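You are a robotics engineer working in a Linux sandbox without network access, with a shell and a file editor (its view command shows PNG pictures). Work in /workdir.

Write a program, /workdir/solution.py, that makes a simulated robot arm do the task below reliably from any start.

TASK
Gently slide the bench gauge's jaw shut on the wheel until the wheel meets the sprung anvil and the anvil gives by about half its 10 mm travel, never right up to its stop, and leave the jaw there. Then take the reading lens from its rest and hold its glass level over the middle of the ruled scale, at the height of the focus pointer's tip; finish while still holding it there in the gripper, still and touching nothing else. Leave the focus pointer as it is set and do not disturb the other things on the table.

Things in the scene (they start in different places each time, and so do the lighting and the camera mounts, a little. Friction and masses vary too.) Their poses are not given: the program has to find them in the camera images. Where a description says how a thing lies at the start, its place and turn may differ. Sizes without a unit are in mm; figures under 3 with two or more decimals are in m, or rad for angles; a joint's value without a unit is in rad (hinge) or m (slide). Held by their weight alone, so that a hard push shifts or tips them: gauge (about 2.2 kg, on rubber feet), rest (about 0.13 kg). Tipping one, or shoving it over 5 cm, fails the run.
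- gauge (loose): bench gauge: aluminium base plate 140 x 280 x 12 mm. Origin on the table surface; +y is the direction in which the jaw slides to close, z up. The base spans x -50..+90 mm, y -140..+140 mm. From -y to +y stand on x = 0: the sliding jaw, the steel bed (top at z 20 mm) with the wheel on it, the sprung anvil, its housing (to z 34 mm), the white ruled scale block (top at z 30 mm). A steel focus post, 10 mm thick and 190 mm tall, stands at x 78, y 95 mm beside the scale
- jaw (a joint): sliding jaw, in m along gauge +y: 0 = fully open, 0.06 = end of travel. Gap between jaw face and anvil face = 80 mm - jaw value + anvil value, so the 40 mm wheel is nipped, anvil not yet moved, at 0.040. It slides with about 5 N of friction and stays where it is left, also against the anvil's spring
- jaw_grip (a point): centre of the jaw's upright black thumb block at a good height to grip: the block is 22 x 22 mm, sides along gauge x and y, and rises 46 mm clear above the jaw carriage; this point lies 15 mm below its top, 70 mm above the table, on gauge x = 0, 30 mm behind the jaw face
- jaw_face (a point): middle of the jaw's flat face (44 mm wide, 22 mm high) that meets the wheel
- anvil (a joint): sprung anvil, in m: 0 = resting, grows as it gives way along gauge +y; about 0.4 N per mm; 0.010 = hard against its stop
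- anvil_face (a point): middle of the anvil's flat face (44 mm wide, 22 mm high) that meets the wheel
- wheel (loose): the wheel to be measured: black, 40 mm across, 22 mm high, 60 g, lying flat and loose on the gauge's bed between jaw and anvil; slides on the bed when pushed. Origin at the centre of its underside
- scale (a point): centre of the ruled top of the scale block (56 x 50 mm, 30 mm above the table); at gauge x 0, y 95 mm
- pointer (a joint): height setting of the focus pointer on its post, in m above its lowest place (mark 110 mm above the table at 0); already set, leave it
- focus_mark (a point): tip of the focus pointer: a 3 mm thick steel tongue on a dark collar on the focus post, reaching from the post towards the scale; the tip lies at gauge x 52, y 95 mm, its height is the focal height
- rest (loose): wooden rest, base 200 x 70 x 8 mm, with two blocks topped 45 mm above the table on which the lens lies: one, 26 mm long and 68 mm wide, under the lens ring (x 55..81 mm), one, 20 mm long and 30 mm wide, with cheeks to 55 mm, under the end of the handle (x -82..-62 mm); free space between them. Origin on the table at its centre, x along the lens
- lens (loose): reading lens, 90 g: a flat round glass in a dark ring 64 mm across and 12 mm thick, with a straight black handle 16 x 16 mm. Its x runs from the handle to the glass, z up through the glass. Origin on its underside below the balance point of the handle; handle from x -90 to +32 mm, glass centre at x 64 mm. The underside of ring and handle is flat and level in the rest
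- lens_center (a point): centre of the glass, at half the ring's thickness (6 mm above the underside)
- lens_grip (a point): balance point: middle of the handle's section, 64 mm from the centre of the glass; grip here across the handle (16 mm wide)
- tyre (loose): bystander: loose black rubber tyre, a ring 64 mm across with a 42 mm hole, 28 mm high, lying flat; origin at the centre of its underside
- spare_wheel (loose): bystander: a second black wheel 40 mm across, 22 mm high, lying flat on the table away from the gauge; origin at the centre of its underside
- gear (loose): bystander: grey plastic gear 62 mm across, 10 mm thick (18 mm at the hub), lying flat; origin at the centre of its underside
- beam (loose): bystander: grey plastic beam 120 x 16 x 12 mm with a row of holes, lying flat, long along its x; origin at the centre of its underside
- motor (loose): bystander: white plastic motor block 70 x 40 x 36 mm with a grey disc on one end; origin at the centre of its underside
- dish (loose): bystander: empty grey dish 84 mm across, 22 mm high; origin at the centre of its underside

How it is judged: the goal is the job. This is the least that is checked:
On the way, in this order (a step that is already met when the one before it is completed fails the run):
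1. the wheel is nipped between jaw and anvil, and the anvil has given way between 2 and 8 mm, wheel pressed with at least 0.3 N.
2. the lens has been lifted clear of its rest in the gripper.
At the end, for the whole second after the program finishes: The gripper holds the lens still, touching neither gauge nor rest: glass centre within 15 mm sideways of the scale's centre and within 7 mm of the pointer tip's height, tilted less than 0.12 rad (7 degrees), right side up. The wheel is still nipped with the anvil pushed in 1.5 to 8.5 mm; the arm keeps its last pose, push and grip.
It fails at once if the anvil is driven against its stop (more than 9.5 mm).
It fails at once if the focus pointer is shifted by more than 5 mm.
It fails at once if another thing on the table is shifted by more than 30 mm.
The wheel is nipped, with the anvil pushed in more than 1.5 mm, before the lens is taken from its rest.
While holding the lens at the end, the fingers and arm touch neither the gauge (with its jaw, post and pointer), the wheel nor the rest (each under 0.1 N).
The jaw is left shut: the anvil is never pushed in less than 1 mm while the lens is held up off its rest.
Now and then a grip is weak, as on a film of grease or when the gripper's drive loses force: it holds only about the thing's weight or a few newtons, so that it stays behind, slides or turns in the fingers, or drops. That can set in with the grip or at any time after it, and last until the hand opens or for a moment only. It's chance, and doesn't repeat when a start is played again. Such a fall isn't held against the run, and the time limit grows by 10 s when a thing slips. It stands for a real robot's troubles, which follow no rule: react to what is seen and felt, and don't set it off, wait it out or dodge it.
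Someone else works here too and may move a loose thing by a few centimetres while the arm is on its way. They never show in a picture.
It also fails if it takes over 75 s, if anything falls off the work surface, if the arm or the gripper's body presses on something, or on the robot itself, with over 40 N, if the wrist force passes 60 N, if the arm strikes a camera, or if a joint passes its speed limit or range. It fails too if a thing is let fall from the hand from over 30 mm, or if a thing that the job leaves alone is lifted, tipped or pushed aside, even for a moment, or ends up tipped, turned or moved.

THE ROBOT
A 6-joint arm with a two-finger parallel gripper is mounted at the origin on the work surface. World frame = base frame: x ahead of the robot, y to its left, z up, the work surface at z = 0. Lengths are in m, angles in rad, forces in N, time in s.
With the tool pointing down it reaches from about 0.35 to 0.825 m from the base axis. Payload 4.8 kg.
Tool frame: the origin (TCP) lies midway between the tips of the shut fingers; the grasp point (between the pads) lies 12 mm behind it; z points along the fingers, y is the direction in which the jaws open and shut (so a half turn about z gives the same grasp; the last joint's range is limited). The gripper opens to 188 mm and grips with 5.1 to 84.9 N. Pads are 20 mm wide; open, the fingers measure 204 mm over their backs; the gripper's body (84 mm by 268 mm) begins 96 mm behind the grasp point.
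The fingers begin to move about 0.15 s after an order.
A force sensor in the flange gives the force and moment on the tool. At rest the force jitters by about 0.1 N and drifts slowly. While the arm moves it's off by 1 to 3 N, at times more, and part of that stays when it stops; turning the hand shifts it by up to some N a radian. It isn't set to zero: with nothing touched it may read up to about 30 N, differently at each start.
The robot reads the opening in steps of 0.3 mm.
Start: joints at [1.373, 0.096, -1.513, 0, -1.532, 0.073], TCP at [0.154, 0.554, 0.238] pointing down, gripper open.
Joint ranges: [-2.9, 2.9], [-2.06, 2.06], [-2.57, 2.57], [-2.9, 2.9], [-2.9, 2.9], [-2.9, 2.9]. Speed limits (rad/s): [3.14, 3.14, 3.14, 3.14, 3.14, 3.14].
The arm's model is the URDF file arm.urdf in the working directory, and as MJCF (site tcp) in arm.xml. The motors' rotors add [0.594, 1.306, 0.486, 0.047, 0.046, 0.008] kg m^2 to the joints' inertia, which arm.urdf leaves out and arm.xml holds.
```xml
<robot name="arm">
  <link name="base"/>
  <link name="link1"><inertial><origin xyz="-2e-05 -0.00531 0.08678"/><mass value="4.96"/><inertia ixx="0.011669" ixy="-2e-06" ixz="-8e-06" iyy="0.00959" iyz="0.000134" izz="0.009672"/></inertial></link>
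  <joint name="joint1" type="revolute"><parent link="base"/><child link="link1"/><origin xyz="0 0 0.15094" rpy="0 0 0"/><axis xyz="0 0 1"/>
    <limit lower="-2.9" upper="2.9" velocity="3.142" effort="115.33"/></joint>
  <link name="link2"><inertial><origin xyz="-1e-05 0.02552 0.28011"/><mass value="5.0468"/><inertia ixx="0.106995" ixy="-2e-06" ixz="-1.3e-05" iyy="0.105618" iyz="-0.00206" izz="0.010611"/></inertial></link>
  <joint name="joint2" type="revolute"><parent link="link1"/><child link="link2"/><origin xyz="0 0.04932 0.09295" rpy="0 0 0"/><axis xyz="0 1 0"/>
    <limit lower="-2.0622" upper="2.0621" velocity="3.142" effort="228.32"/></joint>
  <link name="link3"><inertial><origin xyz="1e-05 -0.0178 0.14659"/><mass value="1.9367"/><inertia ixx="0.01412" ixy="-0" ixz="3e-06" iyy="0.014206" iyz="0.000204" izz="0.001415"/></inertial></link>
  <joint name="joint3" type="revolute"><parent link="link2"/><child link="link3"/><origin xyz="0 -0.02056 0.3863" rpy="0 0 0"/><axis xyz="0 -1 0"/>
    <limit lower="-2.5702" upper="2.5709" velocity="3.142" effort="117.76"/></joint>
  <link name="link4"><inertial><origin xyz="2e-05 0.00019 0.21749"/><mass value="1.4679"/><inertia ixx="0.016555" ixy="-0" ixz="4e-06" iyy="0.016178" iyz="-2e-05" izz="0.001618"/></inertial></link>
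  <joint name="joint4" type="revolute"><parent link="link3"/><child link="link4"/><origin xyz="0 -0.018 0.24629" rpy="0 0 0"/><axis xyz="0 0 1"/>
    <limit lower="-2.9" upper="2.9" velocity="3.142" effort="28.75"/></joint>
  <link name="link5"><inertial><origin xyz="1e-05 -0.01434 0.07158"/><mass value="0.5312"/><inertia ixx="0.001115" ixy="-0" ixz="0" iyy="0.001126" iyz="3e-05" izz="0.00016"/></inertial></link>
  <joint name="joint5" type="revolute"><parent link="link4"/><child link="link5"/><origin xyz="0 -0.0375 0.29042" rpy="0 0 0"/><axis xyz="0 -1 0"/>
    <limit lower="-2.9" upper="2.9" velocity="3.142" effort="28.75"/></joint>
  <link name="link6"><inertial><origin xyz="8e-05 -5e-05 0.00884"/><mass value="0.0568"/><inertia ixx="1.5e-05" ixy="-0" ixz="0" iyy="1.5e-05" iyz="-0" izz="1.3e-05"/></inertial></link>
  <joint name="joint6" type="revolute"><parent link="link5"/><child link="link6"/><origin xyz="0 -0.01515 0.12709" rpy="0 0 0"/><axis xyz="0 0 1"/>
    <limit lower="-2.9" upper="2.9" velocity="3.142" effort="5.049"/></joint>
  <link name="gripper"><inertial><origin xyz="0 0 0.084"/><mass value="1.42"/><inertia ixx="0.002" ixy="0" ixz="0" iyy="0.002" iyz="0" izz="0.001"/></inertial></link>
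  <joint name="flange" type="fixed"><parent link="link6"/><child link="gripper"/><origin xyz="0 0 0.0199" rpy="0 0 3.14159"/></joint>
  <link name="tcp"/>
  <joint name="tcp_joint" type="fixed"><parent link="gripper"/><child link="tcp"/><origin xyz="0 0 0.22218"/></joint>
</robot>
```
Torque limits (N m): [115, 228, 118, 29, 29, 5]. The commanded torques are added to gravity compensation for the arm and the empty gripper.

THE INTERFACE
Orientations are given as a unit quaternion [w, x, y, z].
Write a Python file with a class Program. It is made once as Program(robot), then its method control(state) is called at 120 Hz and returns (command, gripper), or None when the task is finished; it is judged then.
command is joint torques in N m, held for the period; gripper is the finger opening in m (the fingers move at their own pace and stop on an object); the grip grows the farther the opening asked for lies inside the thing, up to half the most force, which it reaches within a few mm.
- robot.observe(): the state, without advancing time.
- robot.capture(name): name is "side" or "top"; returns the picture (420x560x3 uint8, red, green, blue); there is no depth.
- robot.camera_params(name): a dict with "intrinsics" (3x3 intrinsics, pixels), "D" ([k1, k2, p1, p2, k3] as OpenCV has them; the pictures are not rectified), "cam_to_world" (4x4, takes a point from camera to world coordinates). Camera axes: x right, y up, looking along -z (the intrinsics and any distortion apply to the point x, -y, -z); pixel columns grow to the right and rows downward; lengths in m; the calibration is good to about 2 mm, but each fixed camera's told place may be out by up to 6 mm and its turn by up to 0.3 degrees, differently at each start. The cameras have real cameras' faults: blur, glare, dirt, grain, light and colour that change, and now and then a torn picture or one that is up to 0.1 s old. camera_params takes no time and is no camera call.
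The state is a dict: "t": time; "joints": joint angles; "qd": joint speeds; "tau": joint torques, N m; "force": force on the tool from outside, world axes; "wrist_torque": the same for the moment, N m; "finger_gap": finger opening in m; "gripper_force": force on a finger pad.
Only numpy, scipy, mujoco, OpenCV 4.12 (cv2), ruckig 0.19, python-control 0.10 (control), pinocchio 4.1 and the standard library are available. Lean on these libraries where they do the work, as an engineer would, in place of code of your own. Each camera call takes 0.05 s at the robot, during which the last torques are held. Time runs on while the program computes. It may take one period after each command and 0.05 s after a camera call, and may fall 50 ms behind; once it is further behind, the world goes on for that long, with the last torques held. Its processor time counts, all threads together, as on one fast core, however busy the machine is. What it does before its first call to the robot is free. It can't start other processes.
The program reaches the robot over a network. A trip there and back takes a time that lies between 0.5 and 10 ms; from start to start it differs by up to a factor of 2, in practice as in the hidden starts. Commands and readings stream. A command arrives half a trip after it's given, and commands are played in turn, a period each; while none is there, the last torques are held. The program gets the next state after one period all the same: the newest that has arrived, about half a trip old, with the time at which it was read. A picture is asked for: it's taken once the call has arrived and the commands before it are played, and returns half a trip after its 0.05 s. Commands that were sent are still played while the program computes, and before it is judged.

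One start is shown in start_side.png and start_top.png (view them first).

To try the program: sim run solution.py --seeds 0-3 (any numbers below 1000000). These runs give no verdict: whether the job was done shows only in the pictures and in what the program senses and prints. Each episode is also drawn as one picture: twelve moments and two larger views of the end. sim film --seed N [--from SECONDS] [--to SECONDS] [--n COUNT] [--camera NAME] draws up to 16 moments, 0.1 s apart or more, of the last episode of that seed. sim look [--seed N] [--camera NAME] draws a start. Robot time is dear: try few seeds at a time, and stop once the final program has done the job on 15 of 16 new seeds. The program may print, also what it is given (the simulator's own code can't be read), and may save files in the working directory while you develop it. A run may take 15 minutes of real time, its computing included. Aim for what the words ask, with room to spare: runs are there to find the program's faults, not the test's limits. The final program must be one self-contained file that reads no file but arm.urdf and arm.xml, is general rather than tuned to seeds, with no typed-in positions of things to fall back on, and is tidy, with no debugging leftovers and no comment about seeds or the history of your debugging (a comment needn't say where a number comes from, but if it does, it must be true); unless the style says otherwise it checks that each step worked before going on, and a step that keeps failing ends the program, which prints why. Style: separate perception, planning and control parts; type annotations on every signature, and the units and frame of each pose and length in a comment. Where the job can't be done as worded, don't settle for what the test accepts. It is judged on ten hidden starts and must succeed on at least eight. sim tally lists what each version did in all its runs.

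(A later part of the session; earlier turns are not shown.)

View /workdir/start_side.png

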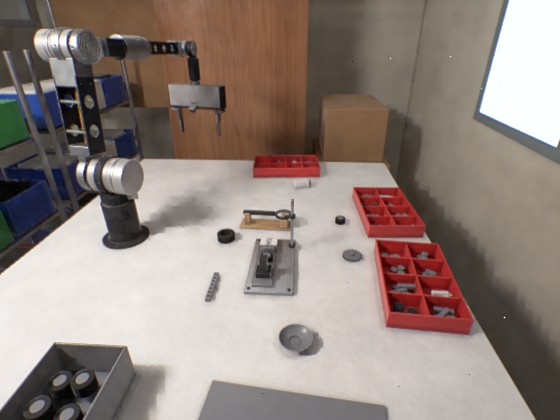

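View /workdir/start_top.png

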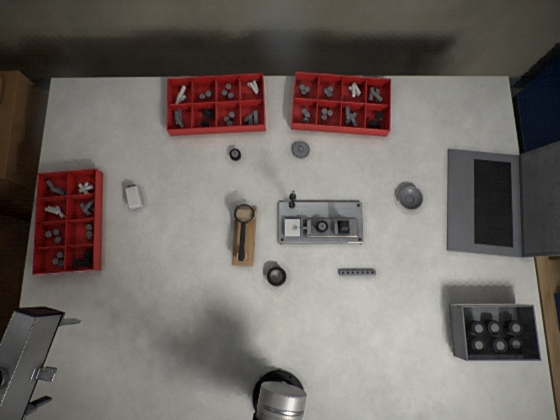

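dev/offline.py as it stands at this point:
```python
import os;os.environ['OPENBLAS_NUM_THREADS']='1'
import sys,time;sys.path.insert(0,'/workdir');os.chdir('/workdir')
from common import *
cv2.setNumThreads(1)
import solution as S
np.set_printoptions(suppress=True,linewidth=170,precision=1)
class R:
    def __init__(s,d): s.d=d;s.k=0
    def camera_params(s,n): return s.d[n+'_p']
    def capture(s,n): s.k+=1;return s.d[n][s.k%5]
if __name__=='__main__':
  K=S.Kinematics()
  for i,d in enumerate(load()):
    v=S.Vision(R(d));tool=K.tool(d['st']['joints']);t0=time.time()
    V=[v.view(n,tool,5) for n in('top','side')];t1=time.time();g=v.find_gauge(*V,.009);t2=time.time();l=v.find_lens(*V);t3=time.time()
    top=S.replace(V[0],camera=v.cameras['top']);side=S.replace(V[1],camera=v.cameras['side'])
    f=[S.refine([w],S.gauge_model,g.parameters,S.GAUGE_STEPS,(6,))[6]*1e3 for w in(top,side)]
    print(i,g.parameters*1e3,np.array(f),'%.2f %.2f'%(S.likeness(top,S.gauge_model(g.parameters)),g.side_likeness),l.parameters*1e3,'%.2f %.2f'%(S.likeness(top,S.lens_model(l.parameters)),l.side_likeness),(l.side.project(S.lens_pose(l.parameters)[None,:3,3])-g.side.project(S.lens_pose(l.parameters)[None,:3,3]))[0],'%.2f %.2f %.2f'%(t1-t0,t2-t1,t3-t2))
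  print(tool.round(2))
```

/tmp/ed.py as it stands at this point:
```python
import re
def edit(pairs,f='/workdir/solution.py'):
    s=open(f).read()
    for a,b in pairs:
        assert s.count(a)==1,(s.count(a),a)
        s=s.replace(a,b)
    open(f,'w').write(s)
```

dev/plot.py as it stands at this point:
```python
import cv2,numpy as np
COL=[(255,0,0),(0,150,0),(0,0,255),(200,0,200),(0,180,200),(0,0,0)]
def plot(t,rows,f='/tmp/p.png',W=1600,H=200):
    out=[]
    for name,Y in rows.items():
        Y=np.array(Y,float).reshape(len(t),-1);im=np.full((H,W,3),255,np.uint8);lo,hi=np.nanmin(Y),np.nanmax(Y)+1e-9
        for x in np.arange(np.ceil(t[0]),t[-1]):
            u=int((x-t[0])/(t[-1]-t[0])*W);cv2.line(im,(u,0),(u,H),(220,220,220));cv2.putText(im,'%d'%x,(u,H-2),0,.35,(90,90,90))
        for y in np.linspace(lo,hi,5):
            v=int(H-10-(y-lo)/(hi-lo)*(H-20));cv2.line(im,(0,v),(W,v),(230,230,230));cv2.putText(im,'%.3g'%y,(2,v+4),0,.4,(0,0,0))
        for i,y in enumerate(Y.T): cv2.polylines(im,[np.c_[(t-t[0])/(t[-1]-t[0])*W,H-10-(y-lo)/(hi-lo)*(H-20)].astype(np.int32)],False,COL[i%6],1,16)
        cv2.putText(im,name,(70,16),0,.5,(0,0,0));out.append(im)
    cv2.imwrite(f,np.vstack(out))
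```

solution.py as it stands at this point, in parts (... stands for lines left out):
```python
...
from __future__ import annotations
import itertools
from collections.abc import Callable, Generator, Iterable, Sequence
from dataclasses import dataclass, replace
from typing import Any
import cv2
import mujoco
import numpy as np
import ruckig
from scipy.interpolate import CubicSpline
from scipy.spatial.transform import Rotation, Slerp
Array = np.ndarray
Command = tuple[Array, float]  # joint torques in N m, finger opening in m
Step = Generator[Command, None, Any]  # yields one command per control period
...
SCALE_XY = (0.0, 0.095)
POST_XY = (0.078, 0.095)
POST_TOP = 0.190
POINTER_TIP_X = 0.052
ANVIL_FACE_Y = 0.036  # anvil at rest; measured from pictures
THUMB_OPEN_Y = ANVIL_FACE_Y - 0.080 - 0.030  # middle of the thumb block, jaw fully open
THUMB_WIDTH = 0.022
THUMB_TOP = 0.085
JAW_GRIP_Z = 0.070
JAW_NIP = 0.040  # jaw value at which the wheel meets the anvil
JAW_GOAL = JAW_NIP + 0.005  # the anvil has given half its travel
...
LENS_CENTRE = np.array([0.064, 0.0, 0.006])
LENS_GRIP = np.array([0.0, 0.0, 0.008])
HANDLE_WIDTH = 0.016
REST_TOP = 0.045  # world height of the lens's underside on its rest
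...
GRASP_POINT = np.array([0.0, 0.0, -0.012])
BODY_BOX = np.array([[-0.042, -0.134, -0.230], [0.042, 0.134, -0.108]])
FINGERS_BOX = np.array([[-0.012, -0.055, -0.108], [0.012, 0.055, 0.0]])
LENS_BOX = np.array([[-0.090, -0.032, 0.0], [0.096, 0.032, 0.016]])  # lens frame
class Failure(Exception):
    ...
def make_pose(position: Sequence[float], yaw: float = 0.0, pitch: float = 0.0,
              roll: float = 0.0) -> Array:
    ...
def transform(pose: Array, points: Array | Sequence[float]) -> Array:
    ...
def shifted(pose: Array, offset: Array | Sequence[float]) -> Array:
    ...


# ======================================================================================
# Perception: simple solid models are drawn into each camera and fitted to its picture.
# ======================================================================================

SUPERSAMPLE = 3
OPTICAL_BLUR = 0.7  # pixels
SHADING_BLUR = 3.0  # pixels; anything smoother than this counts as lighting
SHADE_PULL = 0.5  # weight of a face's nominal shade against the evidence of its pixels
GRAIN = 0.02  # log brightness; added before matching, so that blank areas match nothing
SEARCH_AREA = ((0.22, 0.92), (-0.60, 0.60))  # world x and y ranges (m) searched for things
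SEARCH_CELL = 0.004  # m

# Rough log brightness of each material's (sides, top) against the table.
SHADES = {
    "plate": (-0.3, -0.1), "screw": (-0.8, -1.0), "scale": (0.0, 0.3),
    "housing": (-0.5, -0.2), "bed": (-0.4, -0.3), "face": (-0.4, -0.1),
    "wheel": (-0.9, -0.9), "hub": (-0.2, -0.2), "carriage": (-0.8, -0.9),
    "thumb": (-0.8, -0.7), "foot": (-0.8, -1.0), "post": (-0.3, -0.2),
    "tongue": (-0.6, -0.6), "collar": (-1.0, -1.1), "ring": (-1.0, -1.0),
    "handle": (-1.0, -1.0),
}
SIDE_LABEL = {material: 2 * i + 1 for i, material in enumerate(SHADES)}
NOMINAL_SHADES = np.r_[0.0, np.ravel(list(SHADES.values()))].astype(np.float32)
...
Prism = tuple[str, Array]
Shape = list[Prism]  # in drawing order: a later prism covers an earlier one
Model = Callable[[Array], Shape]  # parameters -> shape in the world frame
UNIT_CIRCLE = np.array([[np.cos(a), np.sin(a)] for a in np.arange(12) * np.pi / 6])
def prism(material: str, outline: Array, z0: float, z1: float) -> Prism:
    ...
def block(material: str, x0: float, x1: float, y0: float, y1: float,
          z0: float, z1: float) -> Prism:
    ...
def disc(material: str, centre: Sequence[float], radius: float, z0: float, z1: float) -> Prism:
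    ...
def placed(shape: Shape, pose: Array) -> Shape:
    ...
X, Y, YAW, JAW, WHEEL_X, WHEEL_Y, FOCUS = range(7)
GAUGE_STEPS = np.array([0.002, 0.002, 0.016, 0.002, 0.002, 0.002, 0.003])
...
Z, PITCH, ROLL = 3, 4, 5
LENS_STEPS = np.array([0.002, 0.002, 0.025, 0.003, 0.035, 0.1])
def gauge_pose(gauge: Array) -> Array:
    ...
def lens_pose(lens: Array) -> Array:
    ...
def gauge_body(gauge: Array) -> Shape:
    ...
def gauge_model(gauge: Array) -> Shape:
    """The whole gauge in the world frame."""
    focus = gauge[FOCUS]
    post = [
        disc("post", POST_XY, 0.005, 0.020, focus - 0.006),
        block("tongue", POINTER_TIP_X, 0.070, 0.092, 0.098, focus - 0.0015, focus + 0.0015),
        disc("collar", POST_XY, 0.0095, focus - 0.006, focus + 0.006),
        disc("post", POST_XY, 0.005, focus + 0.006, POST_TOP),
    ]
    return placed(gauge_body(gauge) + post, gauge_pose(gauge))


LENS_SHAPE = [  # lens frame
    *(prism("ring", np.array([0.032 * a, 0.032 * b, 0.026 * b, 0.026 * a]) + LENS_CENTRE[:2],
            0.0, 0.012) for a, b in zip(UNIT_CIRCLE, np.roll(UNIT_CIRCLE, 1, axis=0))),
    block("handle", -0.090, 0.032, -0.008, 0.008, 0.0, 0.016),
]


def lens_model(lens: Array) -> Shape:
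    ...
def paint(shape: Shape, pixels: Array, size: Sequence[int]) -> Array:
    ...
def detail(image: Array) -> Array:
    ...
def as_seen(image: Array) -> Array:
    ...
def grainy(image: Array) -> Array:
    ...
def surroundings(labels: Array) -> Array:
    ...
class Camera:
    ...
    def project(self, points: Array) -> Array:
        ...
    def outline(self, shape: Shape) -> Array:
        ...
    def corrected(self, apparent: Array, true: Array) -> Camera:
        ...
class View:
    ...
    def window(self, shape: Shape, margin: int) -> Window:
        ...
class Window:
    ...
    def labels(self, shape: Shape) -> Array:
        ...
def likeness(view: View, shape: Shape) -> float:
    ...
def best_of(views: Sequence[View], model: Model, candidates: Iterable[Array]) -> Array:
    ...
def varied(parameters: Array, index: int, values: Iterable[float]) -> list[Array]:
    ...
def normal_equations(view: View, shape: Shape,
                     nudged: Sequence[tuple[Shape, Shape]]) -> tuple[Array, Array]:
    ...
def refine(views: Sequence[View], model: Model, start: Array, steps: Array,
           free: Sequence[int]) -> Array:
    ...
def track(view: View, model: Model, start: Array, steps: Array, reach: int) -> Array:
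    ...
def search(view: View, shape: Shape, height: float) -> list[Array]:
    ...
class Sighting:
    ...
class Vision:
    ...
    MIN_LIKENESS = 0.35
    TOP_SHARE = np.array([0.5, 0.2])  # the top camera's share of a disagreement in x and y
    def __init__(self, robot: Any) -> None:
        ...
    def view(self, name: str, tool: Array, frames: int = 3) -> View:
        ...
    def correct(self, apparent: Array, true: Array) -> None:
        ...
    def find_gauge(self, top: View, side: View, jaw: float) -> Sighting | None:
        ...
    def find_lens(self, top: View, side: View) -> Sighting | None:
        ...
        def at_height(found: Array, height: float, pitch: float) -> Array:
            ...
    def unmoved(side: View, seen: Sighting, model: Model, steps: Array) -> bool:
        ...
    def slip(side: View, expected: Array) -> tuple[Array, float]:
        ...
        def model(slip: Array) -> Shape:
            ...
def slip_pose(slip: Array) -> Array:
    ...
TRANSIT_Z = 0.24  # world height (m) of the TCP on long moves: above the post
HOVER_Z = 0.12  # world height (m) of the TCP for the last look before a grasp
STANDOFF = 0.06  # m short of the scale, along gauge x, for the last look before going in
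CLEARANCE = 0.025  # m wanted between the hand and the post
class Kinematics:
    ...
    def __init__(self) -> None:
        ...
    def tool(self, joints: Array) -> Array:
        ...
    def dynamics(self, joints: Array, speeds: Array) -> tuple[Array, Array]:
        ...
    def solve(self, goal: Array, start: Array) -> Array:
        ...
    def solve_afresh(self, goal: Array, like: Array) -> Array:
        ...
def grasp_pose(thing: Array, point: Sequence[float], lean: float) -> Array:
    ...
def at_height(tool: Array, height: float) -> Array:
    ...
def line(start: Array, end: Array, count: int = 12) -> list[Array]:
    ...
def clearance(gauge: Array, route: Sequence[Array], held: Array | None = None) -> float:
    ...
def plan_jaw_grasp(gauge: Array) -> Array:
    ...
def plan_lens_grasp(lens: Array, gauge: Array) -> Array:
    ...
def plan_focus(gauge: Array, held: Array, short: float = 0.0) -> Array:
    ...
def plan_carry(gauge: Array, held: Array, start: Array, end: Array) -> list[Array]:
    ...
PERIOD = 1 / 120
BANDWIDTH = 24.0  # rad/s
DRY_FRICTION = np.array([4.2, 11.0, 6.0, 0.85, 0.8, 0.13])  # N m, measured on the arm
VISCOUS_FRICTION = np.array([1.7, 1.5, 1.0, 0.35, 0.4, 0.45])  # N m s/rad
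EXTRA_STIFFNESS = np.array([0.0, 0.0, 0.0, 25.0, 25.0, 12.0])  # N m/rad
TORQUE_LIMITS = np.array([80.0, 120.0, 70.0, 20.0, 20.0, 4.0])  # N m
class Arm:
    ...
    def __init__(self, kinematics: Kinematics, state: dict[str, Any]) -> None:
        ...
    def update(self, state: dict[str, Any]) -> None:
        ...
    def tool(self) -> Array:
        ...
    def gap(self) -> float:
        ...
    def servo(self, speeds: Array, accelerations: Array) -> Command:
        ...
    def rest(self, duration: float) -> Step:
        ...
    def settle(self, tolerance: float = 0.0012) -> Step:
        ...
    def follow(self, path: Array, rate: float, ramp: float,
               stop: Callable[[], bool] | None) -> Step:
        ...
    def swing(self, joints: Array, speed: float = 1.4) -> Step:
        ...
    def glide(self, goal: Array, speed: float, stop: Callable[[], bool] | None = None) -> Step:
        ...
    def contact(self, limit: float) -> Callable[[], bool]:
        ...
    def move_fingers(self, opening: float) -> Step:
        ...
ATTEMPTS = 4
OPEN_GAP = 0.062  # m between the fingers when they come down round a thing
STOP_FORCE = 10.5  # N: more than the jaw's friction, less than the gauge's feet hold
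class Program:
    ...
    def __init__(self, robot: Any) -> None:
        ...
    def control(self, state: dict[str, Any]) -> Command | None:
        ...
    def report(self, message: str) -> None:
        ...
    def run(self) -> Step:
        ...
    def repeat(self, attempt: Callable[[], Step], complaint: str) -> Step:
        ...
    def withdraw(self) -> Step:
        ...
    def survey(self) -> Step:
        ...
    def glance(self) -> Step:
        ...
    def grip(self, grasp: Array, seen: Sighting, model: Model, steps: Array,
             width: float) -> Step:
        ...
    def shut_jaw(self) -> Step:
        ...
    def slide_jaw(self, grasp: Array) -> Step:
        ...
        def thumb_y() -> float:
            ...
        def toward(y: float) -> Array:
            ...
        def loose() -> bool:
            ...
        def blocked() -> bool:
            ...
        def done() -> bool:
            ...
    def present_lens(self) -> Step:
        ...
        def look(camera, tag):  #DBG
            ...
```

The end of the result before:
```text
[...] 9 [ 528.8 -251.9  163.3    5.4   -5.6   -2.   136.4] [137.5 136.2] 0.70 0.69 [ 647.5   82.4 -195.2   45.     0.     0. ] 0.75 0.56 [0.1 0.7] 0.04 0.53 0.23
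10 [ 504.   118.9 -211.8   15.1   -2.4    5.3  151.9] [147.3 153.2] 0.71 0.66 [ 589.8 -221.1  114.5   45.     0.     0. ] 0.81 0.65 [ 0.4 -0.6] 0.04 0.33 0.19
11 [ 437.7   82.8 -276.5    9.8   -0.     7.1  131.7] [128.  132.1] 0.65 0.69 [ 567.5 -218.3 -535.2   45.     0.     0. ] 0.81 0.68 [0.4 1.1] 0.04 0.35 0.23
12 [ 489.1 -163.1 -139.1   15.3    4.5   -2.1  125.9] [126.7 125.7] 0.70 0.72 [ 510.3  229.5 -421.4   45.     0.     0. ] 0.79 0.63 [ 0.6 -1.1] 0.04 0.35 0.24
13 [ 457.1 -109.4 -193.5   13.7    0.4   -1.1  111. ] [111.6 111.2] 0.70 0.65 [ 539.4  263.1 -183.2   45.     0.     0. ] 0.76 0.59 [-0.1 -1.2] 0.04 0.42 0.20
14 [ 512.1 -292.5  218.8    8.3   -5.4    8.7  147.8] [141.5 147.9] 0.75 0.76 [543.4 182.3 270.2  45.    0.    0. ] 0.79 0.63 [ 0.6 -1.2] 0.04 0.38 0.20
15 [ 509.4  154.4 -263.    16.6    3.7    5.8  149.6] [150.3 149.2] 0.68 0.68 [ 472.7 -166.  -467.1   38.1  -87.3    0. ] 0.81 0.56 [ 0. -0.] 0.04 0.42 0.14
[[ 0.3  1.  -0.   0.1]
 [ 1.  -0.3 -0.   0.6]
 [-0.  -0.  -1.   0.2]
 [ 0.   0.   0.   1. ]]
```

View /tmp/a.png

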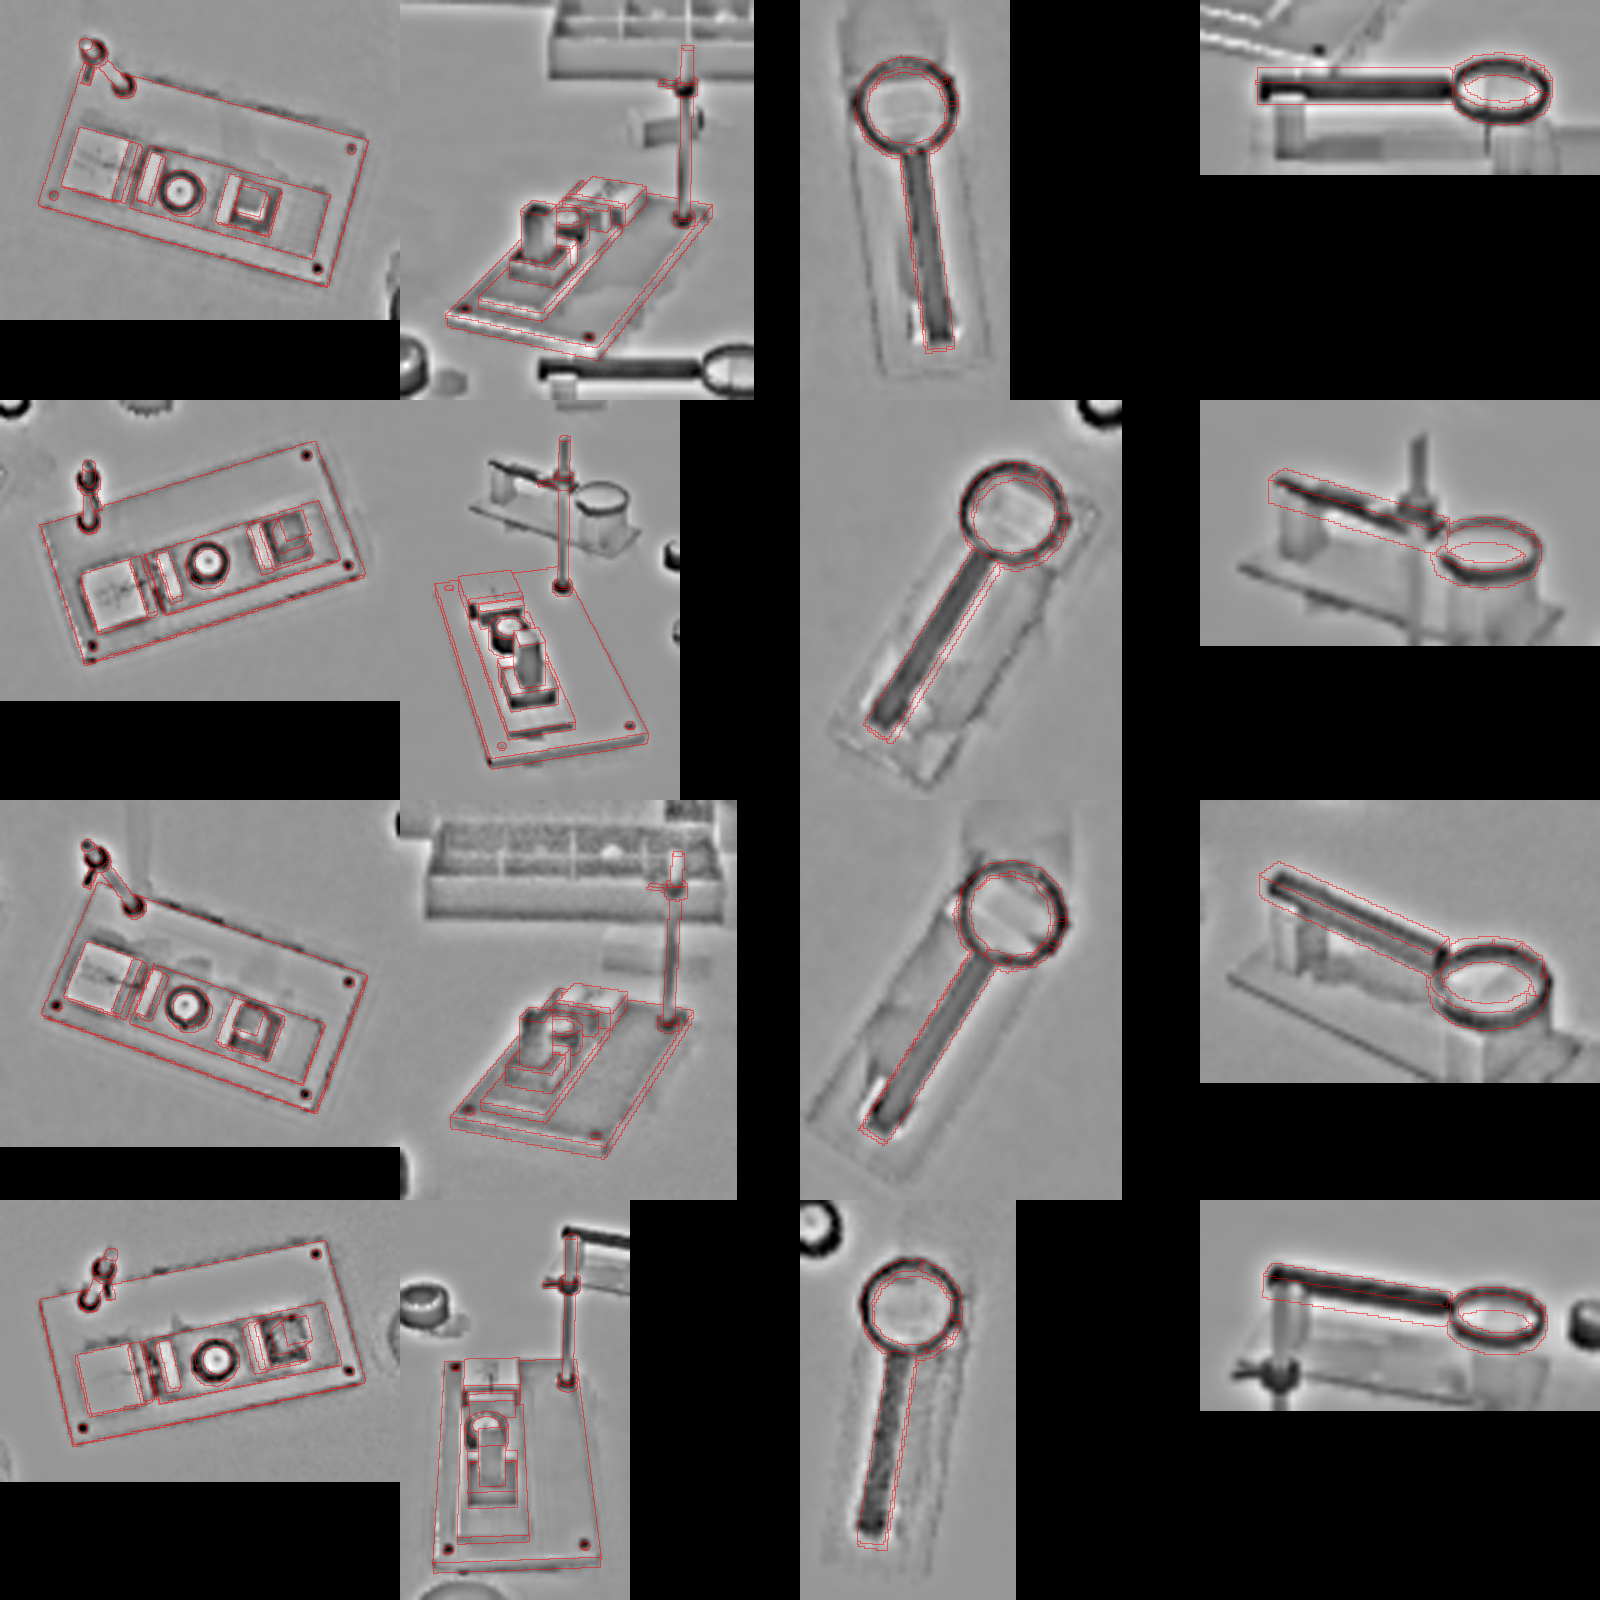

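```bash
cd /workdir/dev; cat > tune.py <<'E'
from offline import *
from multiprocessing import Pool
D=load();K=S.Kinematics()
def mk(e,ri,ro):
    U=S.UNIT_CIRCLE
    return [*(S.prism("ring",np.array([ro*a,ro*b,ri*b,ri*a])+[.064,0],e,.012-e) for a,b in zip(U,np.roll(U,1,0))),S.block("handle",-.09+e,.033,-.008+e,.008-e,e,.016-e)]
def run(c):
    mode,e,ri,ro=c;S.LENS_SHAPE=mk(e,ri,ro);out=[]
    for d in D:
        v=S.Vision(R(d));tool=K.tool(d['st']['joints']);V=[]
        for n in('top','side'):
            w=v.view(n,tool,1);a=np.median(d[n],0).astype(np.float32)@np.float32([.6,.3,.1])
            if mode=='log': a=np.log(a+30)
            else: a=a**mode; a=1.4*a/cv2.GaussianBlur(a,(0,0),25)
            V.append(S.replace(w,image=S.detail(a)))
        g=v.find_gauge(*V,.009);l=v.find_lens(*V);top,side=[S.replace(w,camera=v.cameras[n]) for w,n in zip(V,('top','side'))]
        p=l.parameters.copy();p[3:]=.045,0,0;p=S.refine([top],S.lens_model,p,S.LENS_STEPS,(0,1,2))
        q=S.refine([side],S.lens_model,S.track(side,S.lens_model,p,S.LENS_STEPS,2),S.LENS_STEPS,(0,3,4))
        f=[S.refine([w],S.gauge_model,g.parameters,S.GAUGE_STEPS,(6,))[6]*1e3 for w in(top,side)]
        q2=S.refine([side],S.lens_model,p,S.LENS_STEPS,(0,3,4))
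        out.append([p[1]-g.parameters[1],(q2-p)[0]*1e3,(q2-p)[3]*1e3,q2[4]*1e3,S.likeness(top,S.lens_model(p)),S.likeness(side,S.lens_model(q2)),S.likeness(top,S.gauge_model(g.parameters)),g.side_likeness,f[0]-f[1]])
    o=np.array(out);k=np.polyfit(o[:,0],o[:,2],1)
    return f"{c} mean {o[:,1:].mean(0).round(2)} sd {o[:,[1,2,3,8]].std(0).round(2)} z~dy {k.round(1)} res {np.std(o[:,2]-np.polyval(k,o[:,0])):.2f}"
np.set_printoptions(precision=2,linewidth=200)
C=[(m,*g) for m in('log',1,2) for g in((0,.026,.032),(.001,.027,.032),(.002,.028,.032),(.0015,.027,.031))]
for r in Pool(4).map(run,C): print(r)
E
python tune.py
```

```text
multiprocessing.pool.RemoteTraceback: 
"""
Traceback (most recent call last):
  File "/workdir/dev/tune.py", line 17, in run
    p=l.parameters.copy();p[3:]=.045,0,0;p=S.refine([top],S.lens_model,p,S.LENS_STEPS,(0,1,2))
      ^^^^^^^^^^^^
AttributeError: 'NoneType' object has no attribute 'parameters'
"""

The above exception was the direct cause of the following exception:

Traceback (most recent call last):
  File "/workdir/dev/tune.py", line 26, in <module>
    for r in Pool(4).map(run,C): print(r)
             ~~~~~~~~~~~^^^^^^^
AttributeError: 'NoneType' object has no attribute 'parameters'
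```

```bash
cd /workdir/dev; sed -i "s/^D=load()/S.Vision.MIN_LIKENESS=-1;D=load()/; s/res {np/min {o[:,4:8].min(0).round(2)} res {np/" tune.py; python tune.py
```

```text
('log', 0, 0.026, 0.032) mean [ 0.86  0.05 -2.85  0.78  0.65  0.7   0.66 -0.07] sd [ 1.49  3.15 25.95  3.45] z~dy [2.8 0. ] min [0.75 0.49 0.56 0.5 ] res 2.98
('log', 0.001, 0.027, 0.032) mean [ 0.36  0.35  4.41  0.84  0.77  0.7   0.66 -0.07] sd [ 1.49  2.24 12.77  3.45] z~dy [2.5 0.3] min [0.8  0.59 0.56 0.5 ] res 2.05
('log', 0.002, 0.028, 0.032) mean [-0.2   0.1   6.05  0.86  0.86  0.7   0.66 -0.07] sd [ 1.34  1.99 10.64  3.45] z~dy [-0.1  0.1] min [0.78 0.69 0.56 0.5 ] res 1.99
('log', 0.0015, 0.027, 0.031) mean [ 0.1   0.35  8.97  0.84  0.82  0.7   0.66 -0.07] sd [ 1.37  2.02 10.44  3.45] z~dy [1.4 0.3] min [0.78 0.65 0.56 0.5 ] res 1.95
(1, 0, 0.026, 0.032) mean [ 0.19  0.16 -4.78  0.79  0.58  0.63  0.59  0.93] sd [ 2.86  3.04 23.65  4.45] z~dy [4.9 0.2] min [ 0.75 -0.22  0.5   0.2 ] res 2.52
(1, 0.001, 0.027, 0.032) mean [-0.36  0.48 -0.38  0.84  0.67  0.63  0.59  0.93] sd [ 2.65  1.49 18.2   4.45] z~dy [2.7 0.5] min [ 0.78 -0.41  0.5   0.2 ] res 1.15
(1, 0.002, 0.028, 0.032) mean [-0.64  0.73  1.2   0.84  0.71  0.63  0.59  0.93] sd [ 2.18  1.33 16.14  4.45] z~dy [1.4 0.7] min [ 0.76 -0.49  0.5   0.2 ] res 1.23
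(1, 0.0015, 0.027, 0.031) mean [-0.61  0.73  1.91  0.83  0.69  0.63  0.59  0.93] sd [ 2.59  1.34 17.44  4.45] z~dy [1.9 0.7] min [ 0.76 -0.46  0.5   0.2 ] res 1.17
(2, 0, 0.026, 0.032) mean [  1.85   0.15 -16.92   0.77   0.59   0.52   0.52   3.04] sd [ 4.54  2.65 24.54  5.49] z~dy [4.6 0.2] min [ 0.72 -0.23  0.42  0.22] res 2.13
(2, 0.001, 0.027, 0.032) mean [ 1.28  0.84 -6.21  0.8   0.65  0.52  0.52  3.04] sd [ 4.37  2.02 23.51  5.49] z~dy [2.5 0.9] min [ 0.73 -0.27  0.42  0.22] res 1.84
(2, 0.002, 0.028, 0.032) mean [0.68 1.68 6.48 0.74 0.65 0.52 0.52 3.04] sd [ 3.73  1.97 19.63  5.49] z~dy [-0.3  1.7] min [ 0.05 -0.53  0.42  0.22] res 1.96
(2, 0.0015, 0.027, 0.031) mean [-1.42 -1.78 17.1   0.74  0.55  0.52  0.52  3.04] sd [ 3.31  7.79 60.69  5.49] z~dy [ 7.4 -1.3] min [ 0.44 -0.26  0.42  0.22] res 7.36
```

```bash
cd /workdir/dev; sed -i "s/mode,e,ri,ro=c;/mode,e,ri,ro,S.OPTICAL_BLUR,S.SHADE_PULL=c;/; s/^C=.*/C=[('log',*g,b,p) for g in((.002,.028,.032),(.002,.0275,.031),(.0025,.028,.0315)) for b,p in((.55,.5),(.85,.5),(.7,.15),(.7,2))]/" tune.py; python tune.py
```

```text
('log', 0.002, 0.028, 0.032, 0.55, 0.5) mean [-0.2   0.09  6.55  0.86  0.85  0.71  0.66  0.2 ] sd [1.24 1.92 9.29 3.39] z~dy [-0.   0.1] min [0.79 0.7  0.56 0.51] res 1.92
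('log', 0.002, 0.028, 0.032, 0.85, 0.5) mean [-0.2   0.28  6.47  0.85  0.85  0.69  0.66 -0.24] sd [ 1.45  2.02 10.82  3.23] z~dy [0.3 0.3] min [0.78 0.69 0.55 0.52] res 2.01
('log', 0.002, 0.028, 0.032, 0.7, 0.15) mean [-0.21  0.22  7.42  0.85  0.85  0.7   0.66 -1.45] sd [ 1.33  2.16 10.45  3.61] z~dy [1.  0.2] min [0.78 0.68 0.56 0.48] res 2.13
('log', 0.002, 0.028, 0.032, 0.7, 2) mean [-0.13  0.07  3.85  0.86  0.86  0.7   0.66  1.  ] sd [1.44 1.96 9.72 3.27] z~dy [-0.8  0.1] min [0.79 0.71 0.57 0.54] res 1.94
('log', 0.002, 0.0275, 0.031, 0.55, 0.5) mean [-0.14  0.08  6.91  0.85  0.85  0.71  0.66  0.2 ] sd [1.2  1.91 9.43 3.39] z~dy [-0.3  0.1] min [0.78 0.68 0.56 0.51] res 1.91
('log', 0.002, 0.0275, 0.031, 0.85, 0.5) mean [-0.13  0.24  7.82  0.84  0.84  0.69  0.66 -0.24] sd [ 1.45  1.97 10.97  3.23] z~dy [0.1 0.2] min [0.77 0.67 0.55 0.52] res 1.97
('log', 0.002, 0.0275, 0.031, 0.7, 0.15) mean [-0.14  0.21  8.2   0.84  0.84  0.7   0.66 -1.45] sd [ 1.33  2.14 11.83  3.61] z~dy [0.9 0.2] min [0.75 0.67 0.56 0.48] res 2.11
('log', 0.002, 0.0275, 0.031, 0.7, 2) mean [-0.03 -0.    4.    0.85  0.85  0.7   0.66  1.  ] sd [1.43 1.94 8.72 3.27] z~dy [-0.7  0. ] min [0.78 0.7  0.57 0.54] res 1.92
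('log', 0.0025, 0.028, 0.0315, 0.55, 0.5) mean [-0.35  0.05  6.84  0.85  0.86  0.71  0.66  0.2 ] sd [ 1.3   1.96 11.46  3.39] z~dy [-1.   0.1] min [0.76 0.71 0.56 0.51] res 1.93
('log', 0.0025, 0.028, 0.0315, 0.85, 0.5) mean [-0.29  0.11  6.24  0.84  0.86  0.69  0.66 -0.24] sd [ 1.48  2.01 11.68  3.23] z~dy [-0.7  0.1] min [0.76 0.71 0.55 0.52] res 1.99
('log', 0.0025, 0.028, 0.0315, 0.7, 0.15) mean [-0.32  0.    6.99  0.84  0.86  0.7   0.66 -1.45] sd [ 1.26  2.06 12.41  3.61] z~dy [-0.3  0. ] min [0.76 0.71 0.56 0.48] res 2.06
('log', 0.0025, 0.028, 0.0315, 0.7, 2) mean [-0.19  0.05  4.12  0.85  0.87  0.7   0.66  1.  ] sd [ 1.47  2.   10.45  3.27] z~dy [-1.1  0.1] min [0.77 0.72 0.57 0.54] res 1.96
```

```bash
cd /workdir; cat > /tmp/e2.py <<'E'
from ed import edit
edit([
("LENS_SHAPE = [  # lens frame","# Lens frame. Drawn 2 mm thinner all round, as blur and highlights make it look.\nLENS_SHAPE = ["),
("0.026 * b, 0.026 * a","0.028 * b, 0.028 * a"),("            0.0, 0.012) for a","            0.002, 0.010) for a"),
('"handle", -0.090, 0.032, -0.008, 0.008, 0.0, 0.016','"handle", -0.088, 0.033, -0.006, 0.006, 0.002, 0.014'),
("OPTICAL_BLUR = 0.7","OPTICAL_BLUR = 0.6"),("SHADE_PULL = 0.5","SHADE_PULL = 1.0"),
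])
E
PYTHONPATH=/tmp python /tmp/e2.py; mkdir -p logs; cat > dev/tail.py <<'E'

import pickle as _pk, time as _tm
_P=Program
class _R:
    def __init__(s,r): s.r=r;s.im=[];s.t=0
    def observe(s): return s.r.observe()
    def camera_params(s,n): return s.r.camera_params(n)
    def capture(s,n):
        a=s.r.capture(n);s.im.append((s.t,n,a));return a
class Program(_P):
    def __init__(s,r):
        s._r=_R(r);s._log=[];super().__init__(s._r)
    def control(s,st):
        s._r.t=st['t']
        try: c=super().control(st)
        except Exception:
            s._dump();raise
        if c is None: s._dump()
        else: s._log.append(dict(st,ref=s.arm.target.copy(),cmd=c[0],op=c[1]))
        return c
    def _dump(s):
        f=f'/workdir/logs/{_tm.time_ns()}.pkl';print(f)
        _pk.dump(dict(log=s._log,im=s._r.im,top_p=s._r.camera_params('top'),side_p=s._r.camera_params('side')),open(f,'wb'))
E
cat > dev/go.sh <<'E'
cd /workdir; cat solution.py dev/tail.py > dev/logged.py; sim run dev/logged.py --seeds $1
E
cat > dev/pl.py <<'E'
from offline import *;from plot import plot
d=pickle.load(open(sys.argv[1],'rb'));L=d['log']
if len(sys.argv)>2: L=[l for l in L if float(sys.argv[2])<l['t']<float(sys.argv[3])]
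g=lambda k:np.array([l[k] for l in L]);K=S.Kinematics()
P=np.array([K.tool(q)[:3,3] for q in g('joints')])*1e3;Q=np.array([K.tool(q)[:3,3] for q in g('ref')])*1e3
plot(g('t'),dict(pos=P-P[0],perr=np.clip(Q-P,-8,8),qerr=g('ref')-g('joints'),cmd=g('cmd')[:,:3],cmd2=g('cmd')[:,3:],F=g('force')-g('force')[0],T=g('wrist_torque')-g('wrist_torque')[0],gap=np.c_[np.minimum(g('finger_gap')*1e3,70),g('gripper_force')]))
E
bash dev/go.sh 0-1
```

```text
seed 0: ran (27.48 s, 1.17 s of it while the program computed)
  peaks (forces smoothed over 0.04 s; joint_speed as a share of its limit): {'wrist_N': 13.49, 'joint_speed': 0.47}
  printed:
      1.1 s  gauge [ 474.4  146.  -293.6   15.3   -5.7    9.8  153.2] 0.52
       unmoved? [0.2 1.8 9.1] 0.55 0.52
      5.7 s  gripped 21.7 42.5 [-1.3 -3.2  0.6]
      7.3 s  stop True -3.6
     10.4 s  pushed 45.0
     14.3 s  gauge [ 473.4  141.9 -292.    43.9   -5.6   19.9  153.6] 0.54
     14.3 s  jaw shut; the pictures show the anvil in by 3.9 mm
     14.5 s  lens [ 575.9 -105.9  104.4   45.     0.     0. ] 0.89
       unmoved? [ 0.   0.  22.3] 0.9 0.89
     19.6 s  gripped 15.9 42.4 [0.3 0.4 0.8]
     19.7 s  grip slip [ 0.6 -1.7 14.7] 0.88 gap 15.9 42.4
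     20.7 s  lift slip [ 0.4 -1.8  2.8] 0.92 gap 15.9 42.4
     20.9 s  route 1 lean 0.00
     24.2 s  standoff slip [ 0.5 -3.9 71. ] 0.88 gap 15.6 42.4
       unmoved? [ 1.1  4.  23.4] 0.61 0.54
     25.8 s  final slip [ 0.5 -4.4 75.9] 0.89 gap 15.6 42.5
       unmoved? [ 1.1  3.9 24.4] 0.61 0.54
     26.1 s  err [ 0.5 -1.9  0. ]
    /workdir/logs/1799215995660900123.pkl
seed 1: ran (26.85 s, 0.88 s of it while the program computed)
  peaks (forces smoothed over 0.04 s; joint_speed as a share of its limit): {'wrist_N': 14.21, 'joint_speed': 0.47}
  printed:
      1.0 s  gauge [ 6.013e+02 -1.236e+02  2.691e+02 -9.000e-01 -2.000e-01  3.300e+00
      1.433e+02] 0.56
       unmoved? [ 0.7  1.6 10. ] 0.6 0.56
      6.1 s  gripped 21.9 42.5 [ 1.9 -8.3  1.5]
      6.6 s  stop True -7.8
      9.8 s  pushed 45.0
     14.1 s  gauge [ 6.036e+02 -1.315e+02  2.700e+02  4.370e+01 -1.000e-01  2.070e+01
      1.430e+02] 0.56
     14.1 s  jaw shut; the pictures show the anvil in by 3.7 mm
     14.3 s  lens [ 642.9  142.5 -570.2   45.     0.     0. ] 0.73
       unmoved? [ 0.2  0.7 11.6] 0.73 0.73
     19.1 s  gripped 15.9 42.4 [0.1 0.4 0.8]
     19.2 s  grip slip [-0.8  0.6 31. ] 0.77 gap 15.9 42.4
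     20.2 s  lift slip [-1.1  0.3 17.6] 0.78 gap 15.9 42.4
     20.4 s  route 2 lean 0.00
     23.8 s  standoff slip [0.1 0.4 2.1] 0.70 gap 15.9 42.4
       unmoved? [0.3 0.1 4.5] 0.58 0.56
     25.2 s  final slip [ 0.3 -0.1  1. ] 0.63 gap 15.9 42.4
       unmoved? [0.2 0.3 4.7] 0.6 0.56
     25.4 s  err [ 0.2 -0.3  0. ]
    /workdir/logs/1799215994188674386.pkl
seed 0 drawn, picture: /workdir/pics/film_20_0.png
seed 1 drawn, picture: /workdir/pics/film_20_1.png
2 run
```

```bash
cd /workdir/dev; python pl.py /workdir/logs/1799215995660900123.pkl
```

View /tmp/p.png

View /workdir/pics/film_20_0.png

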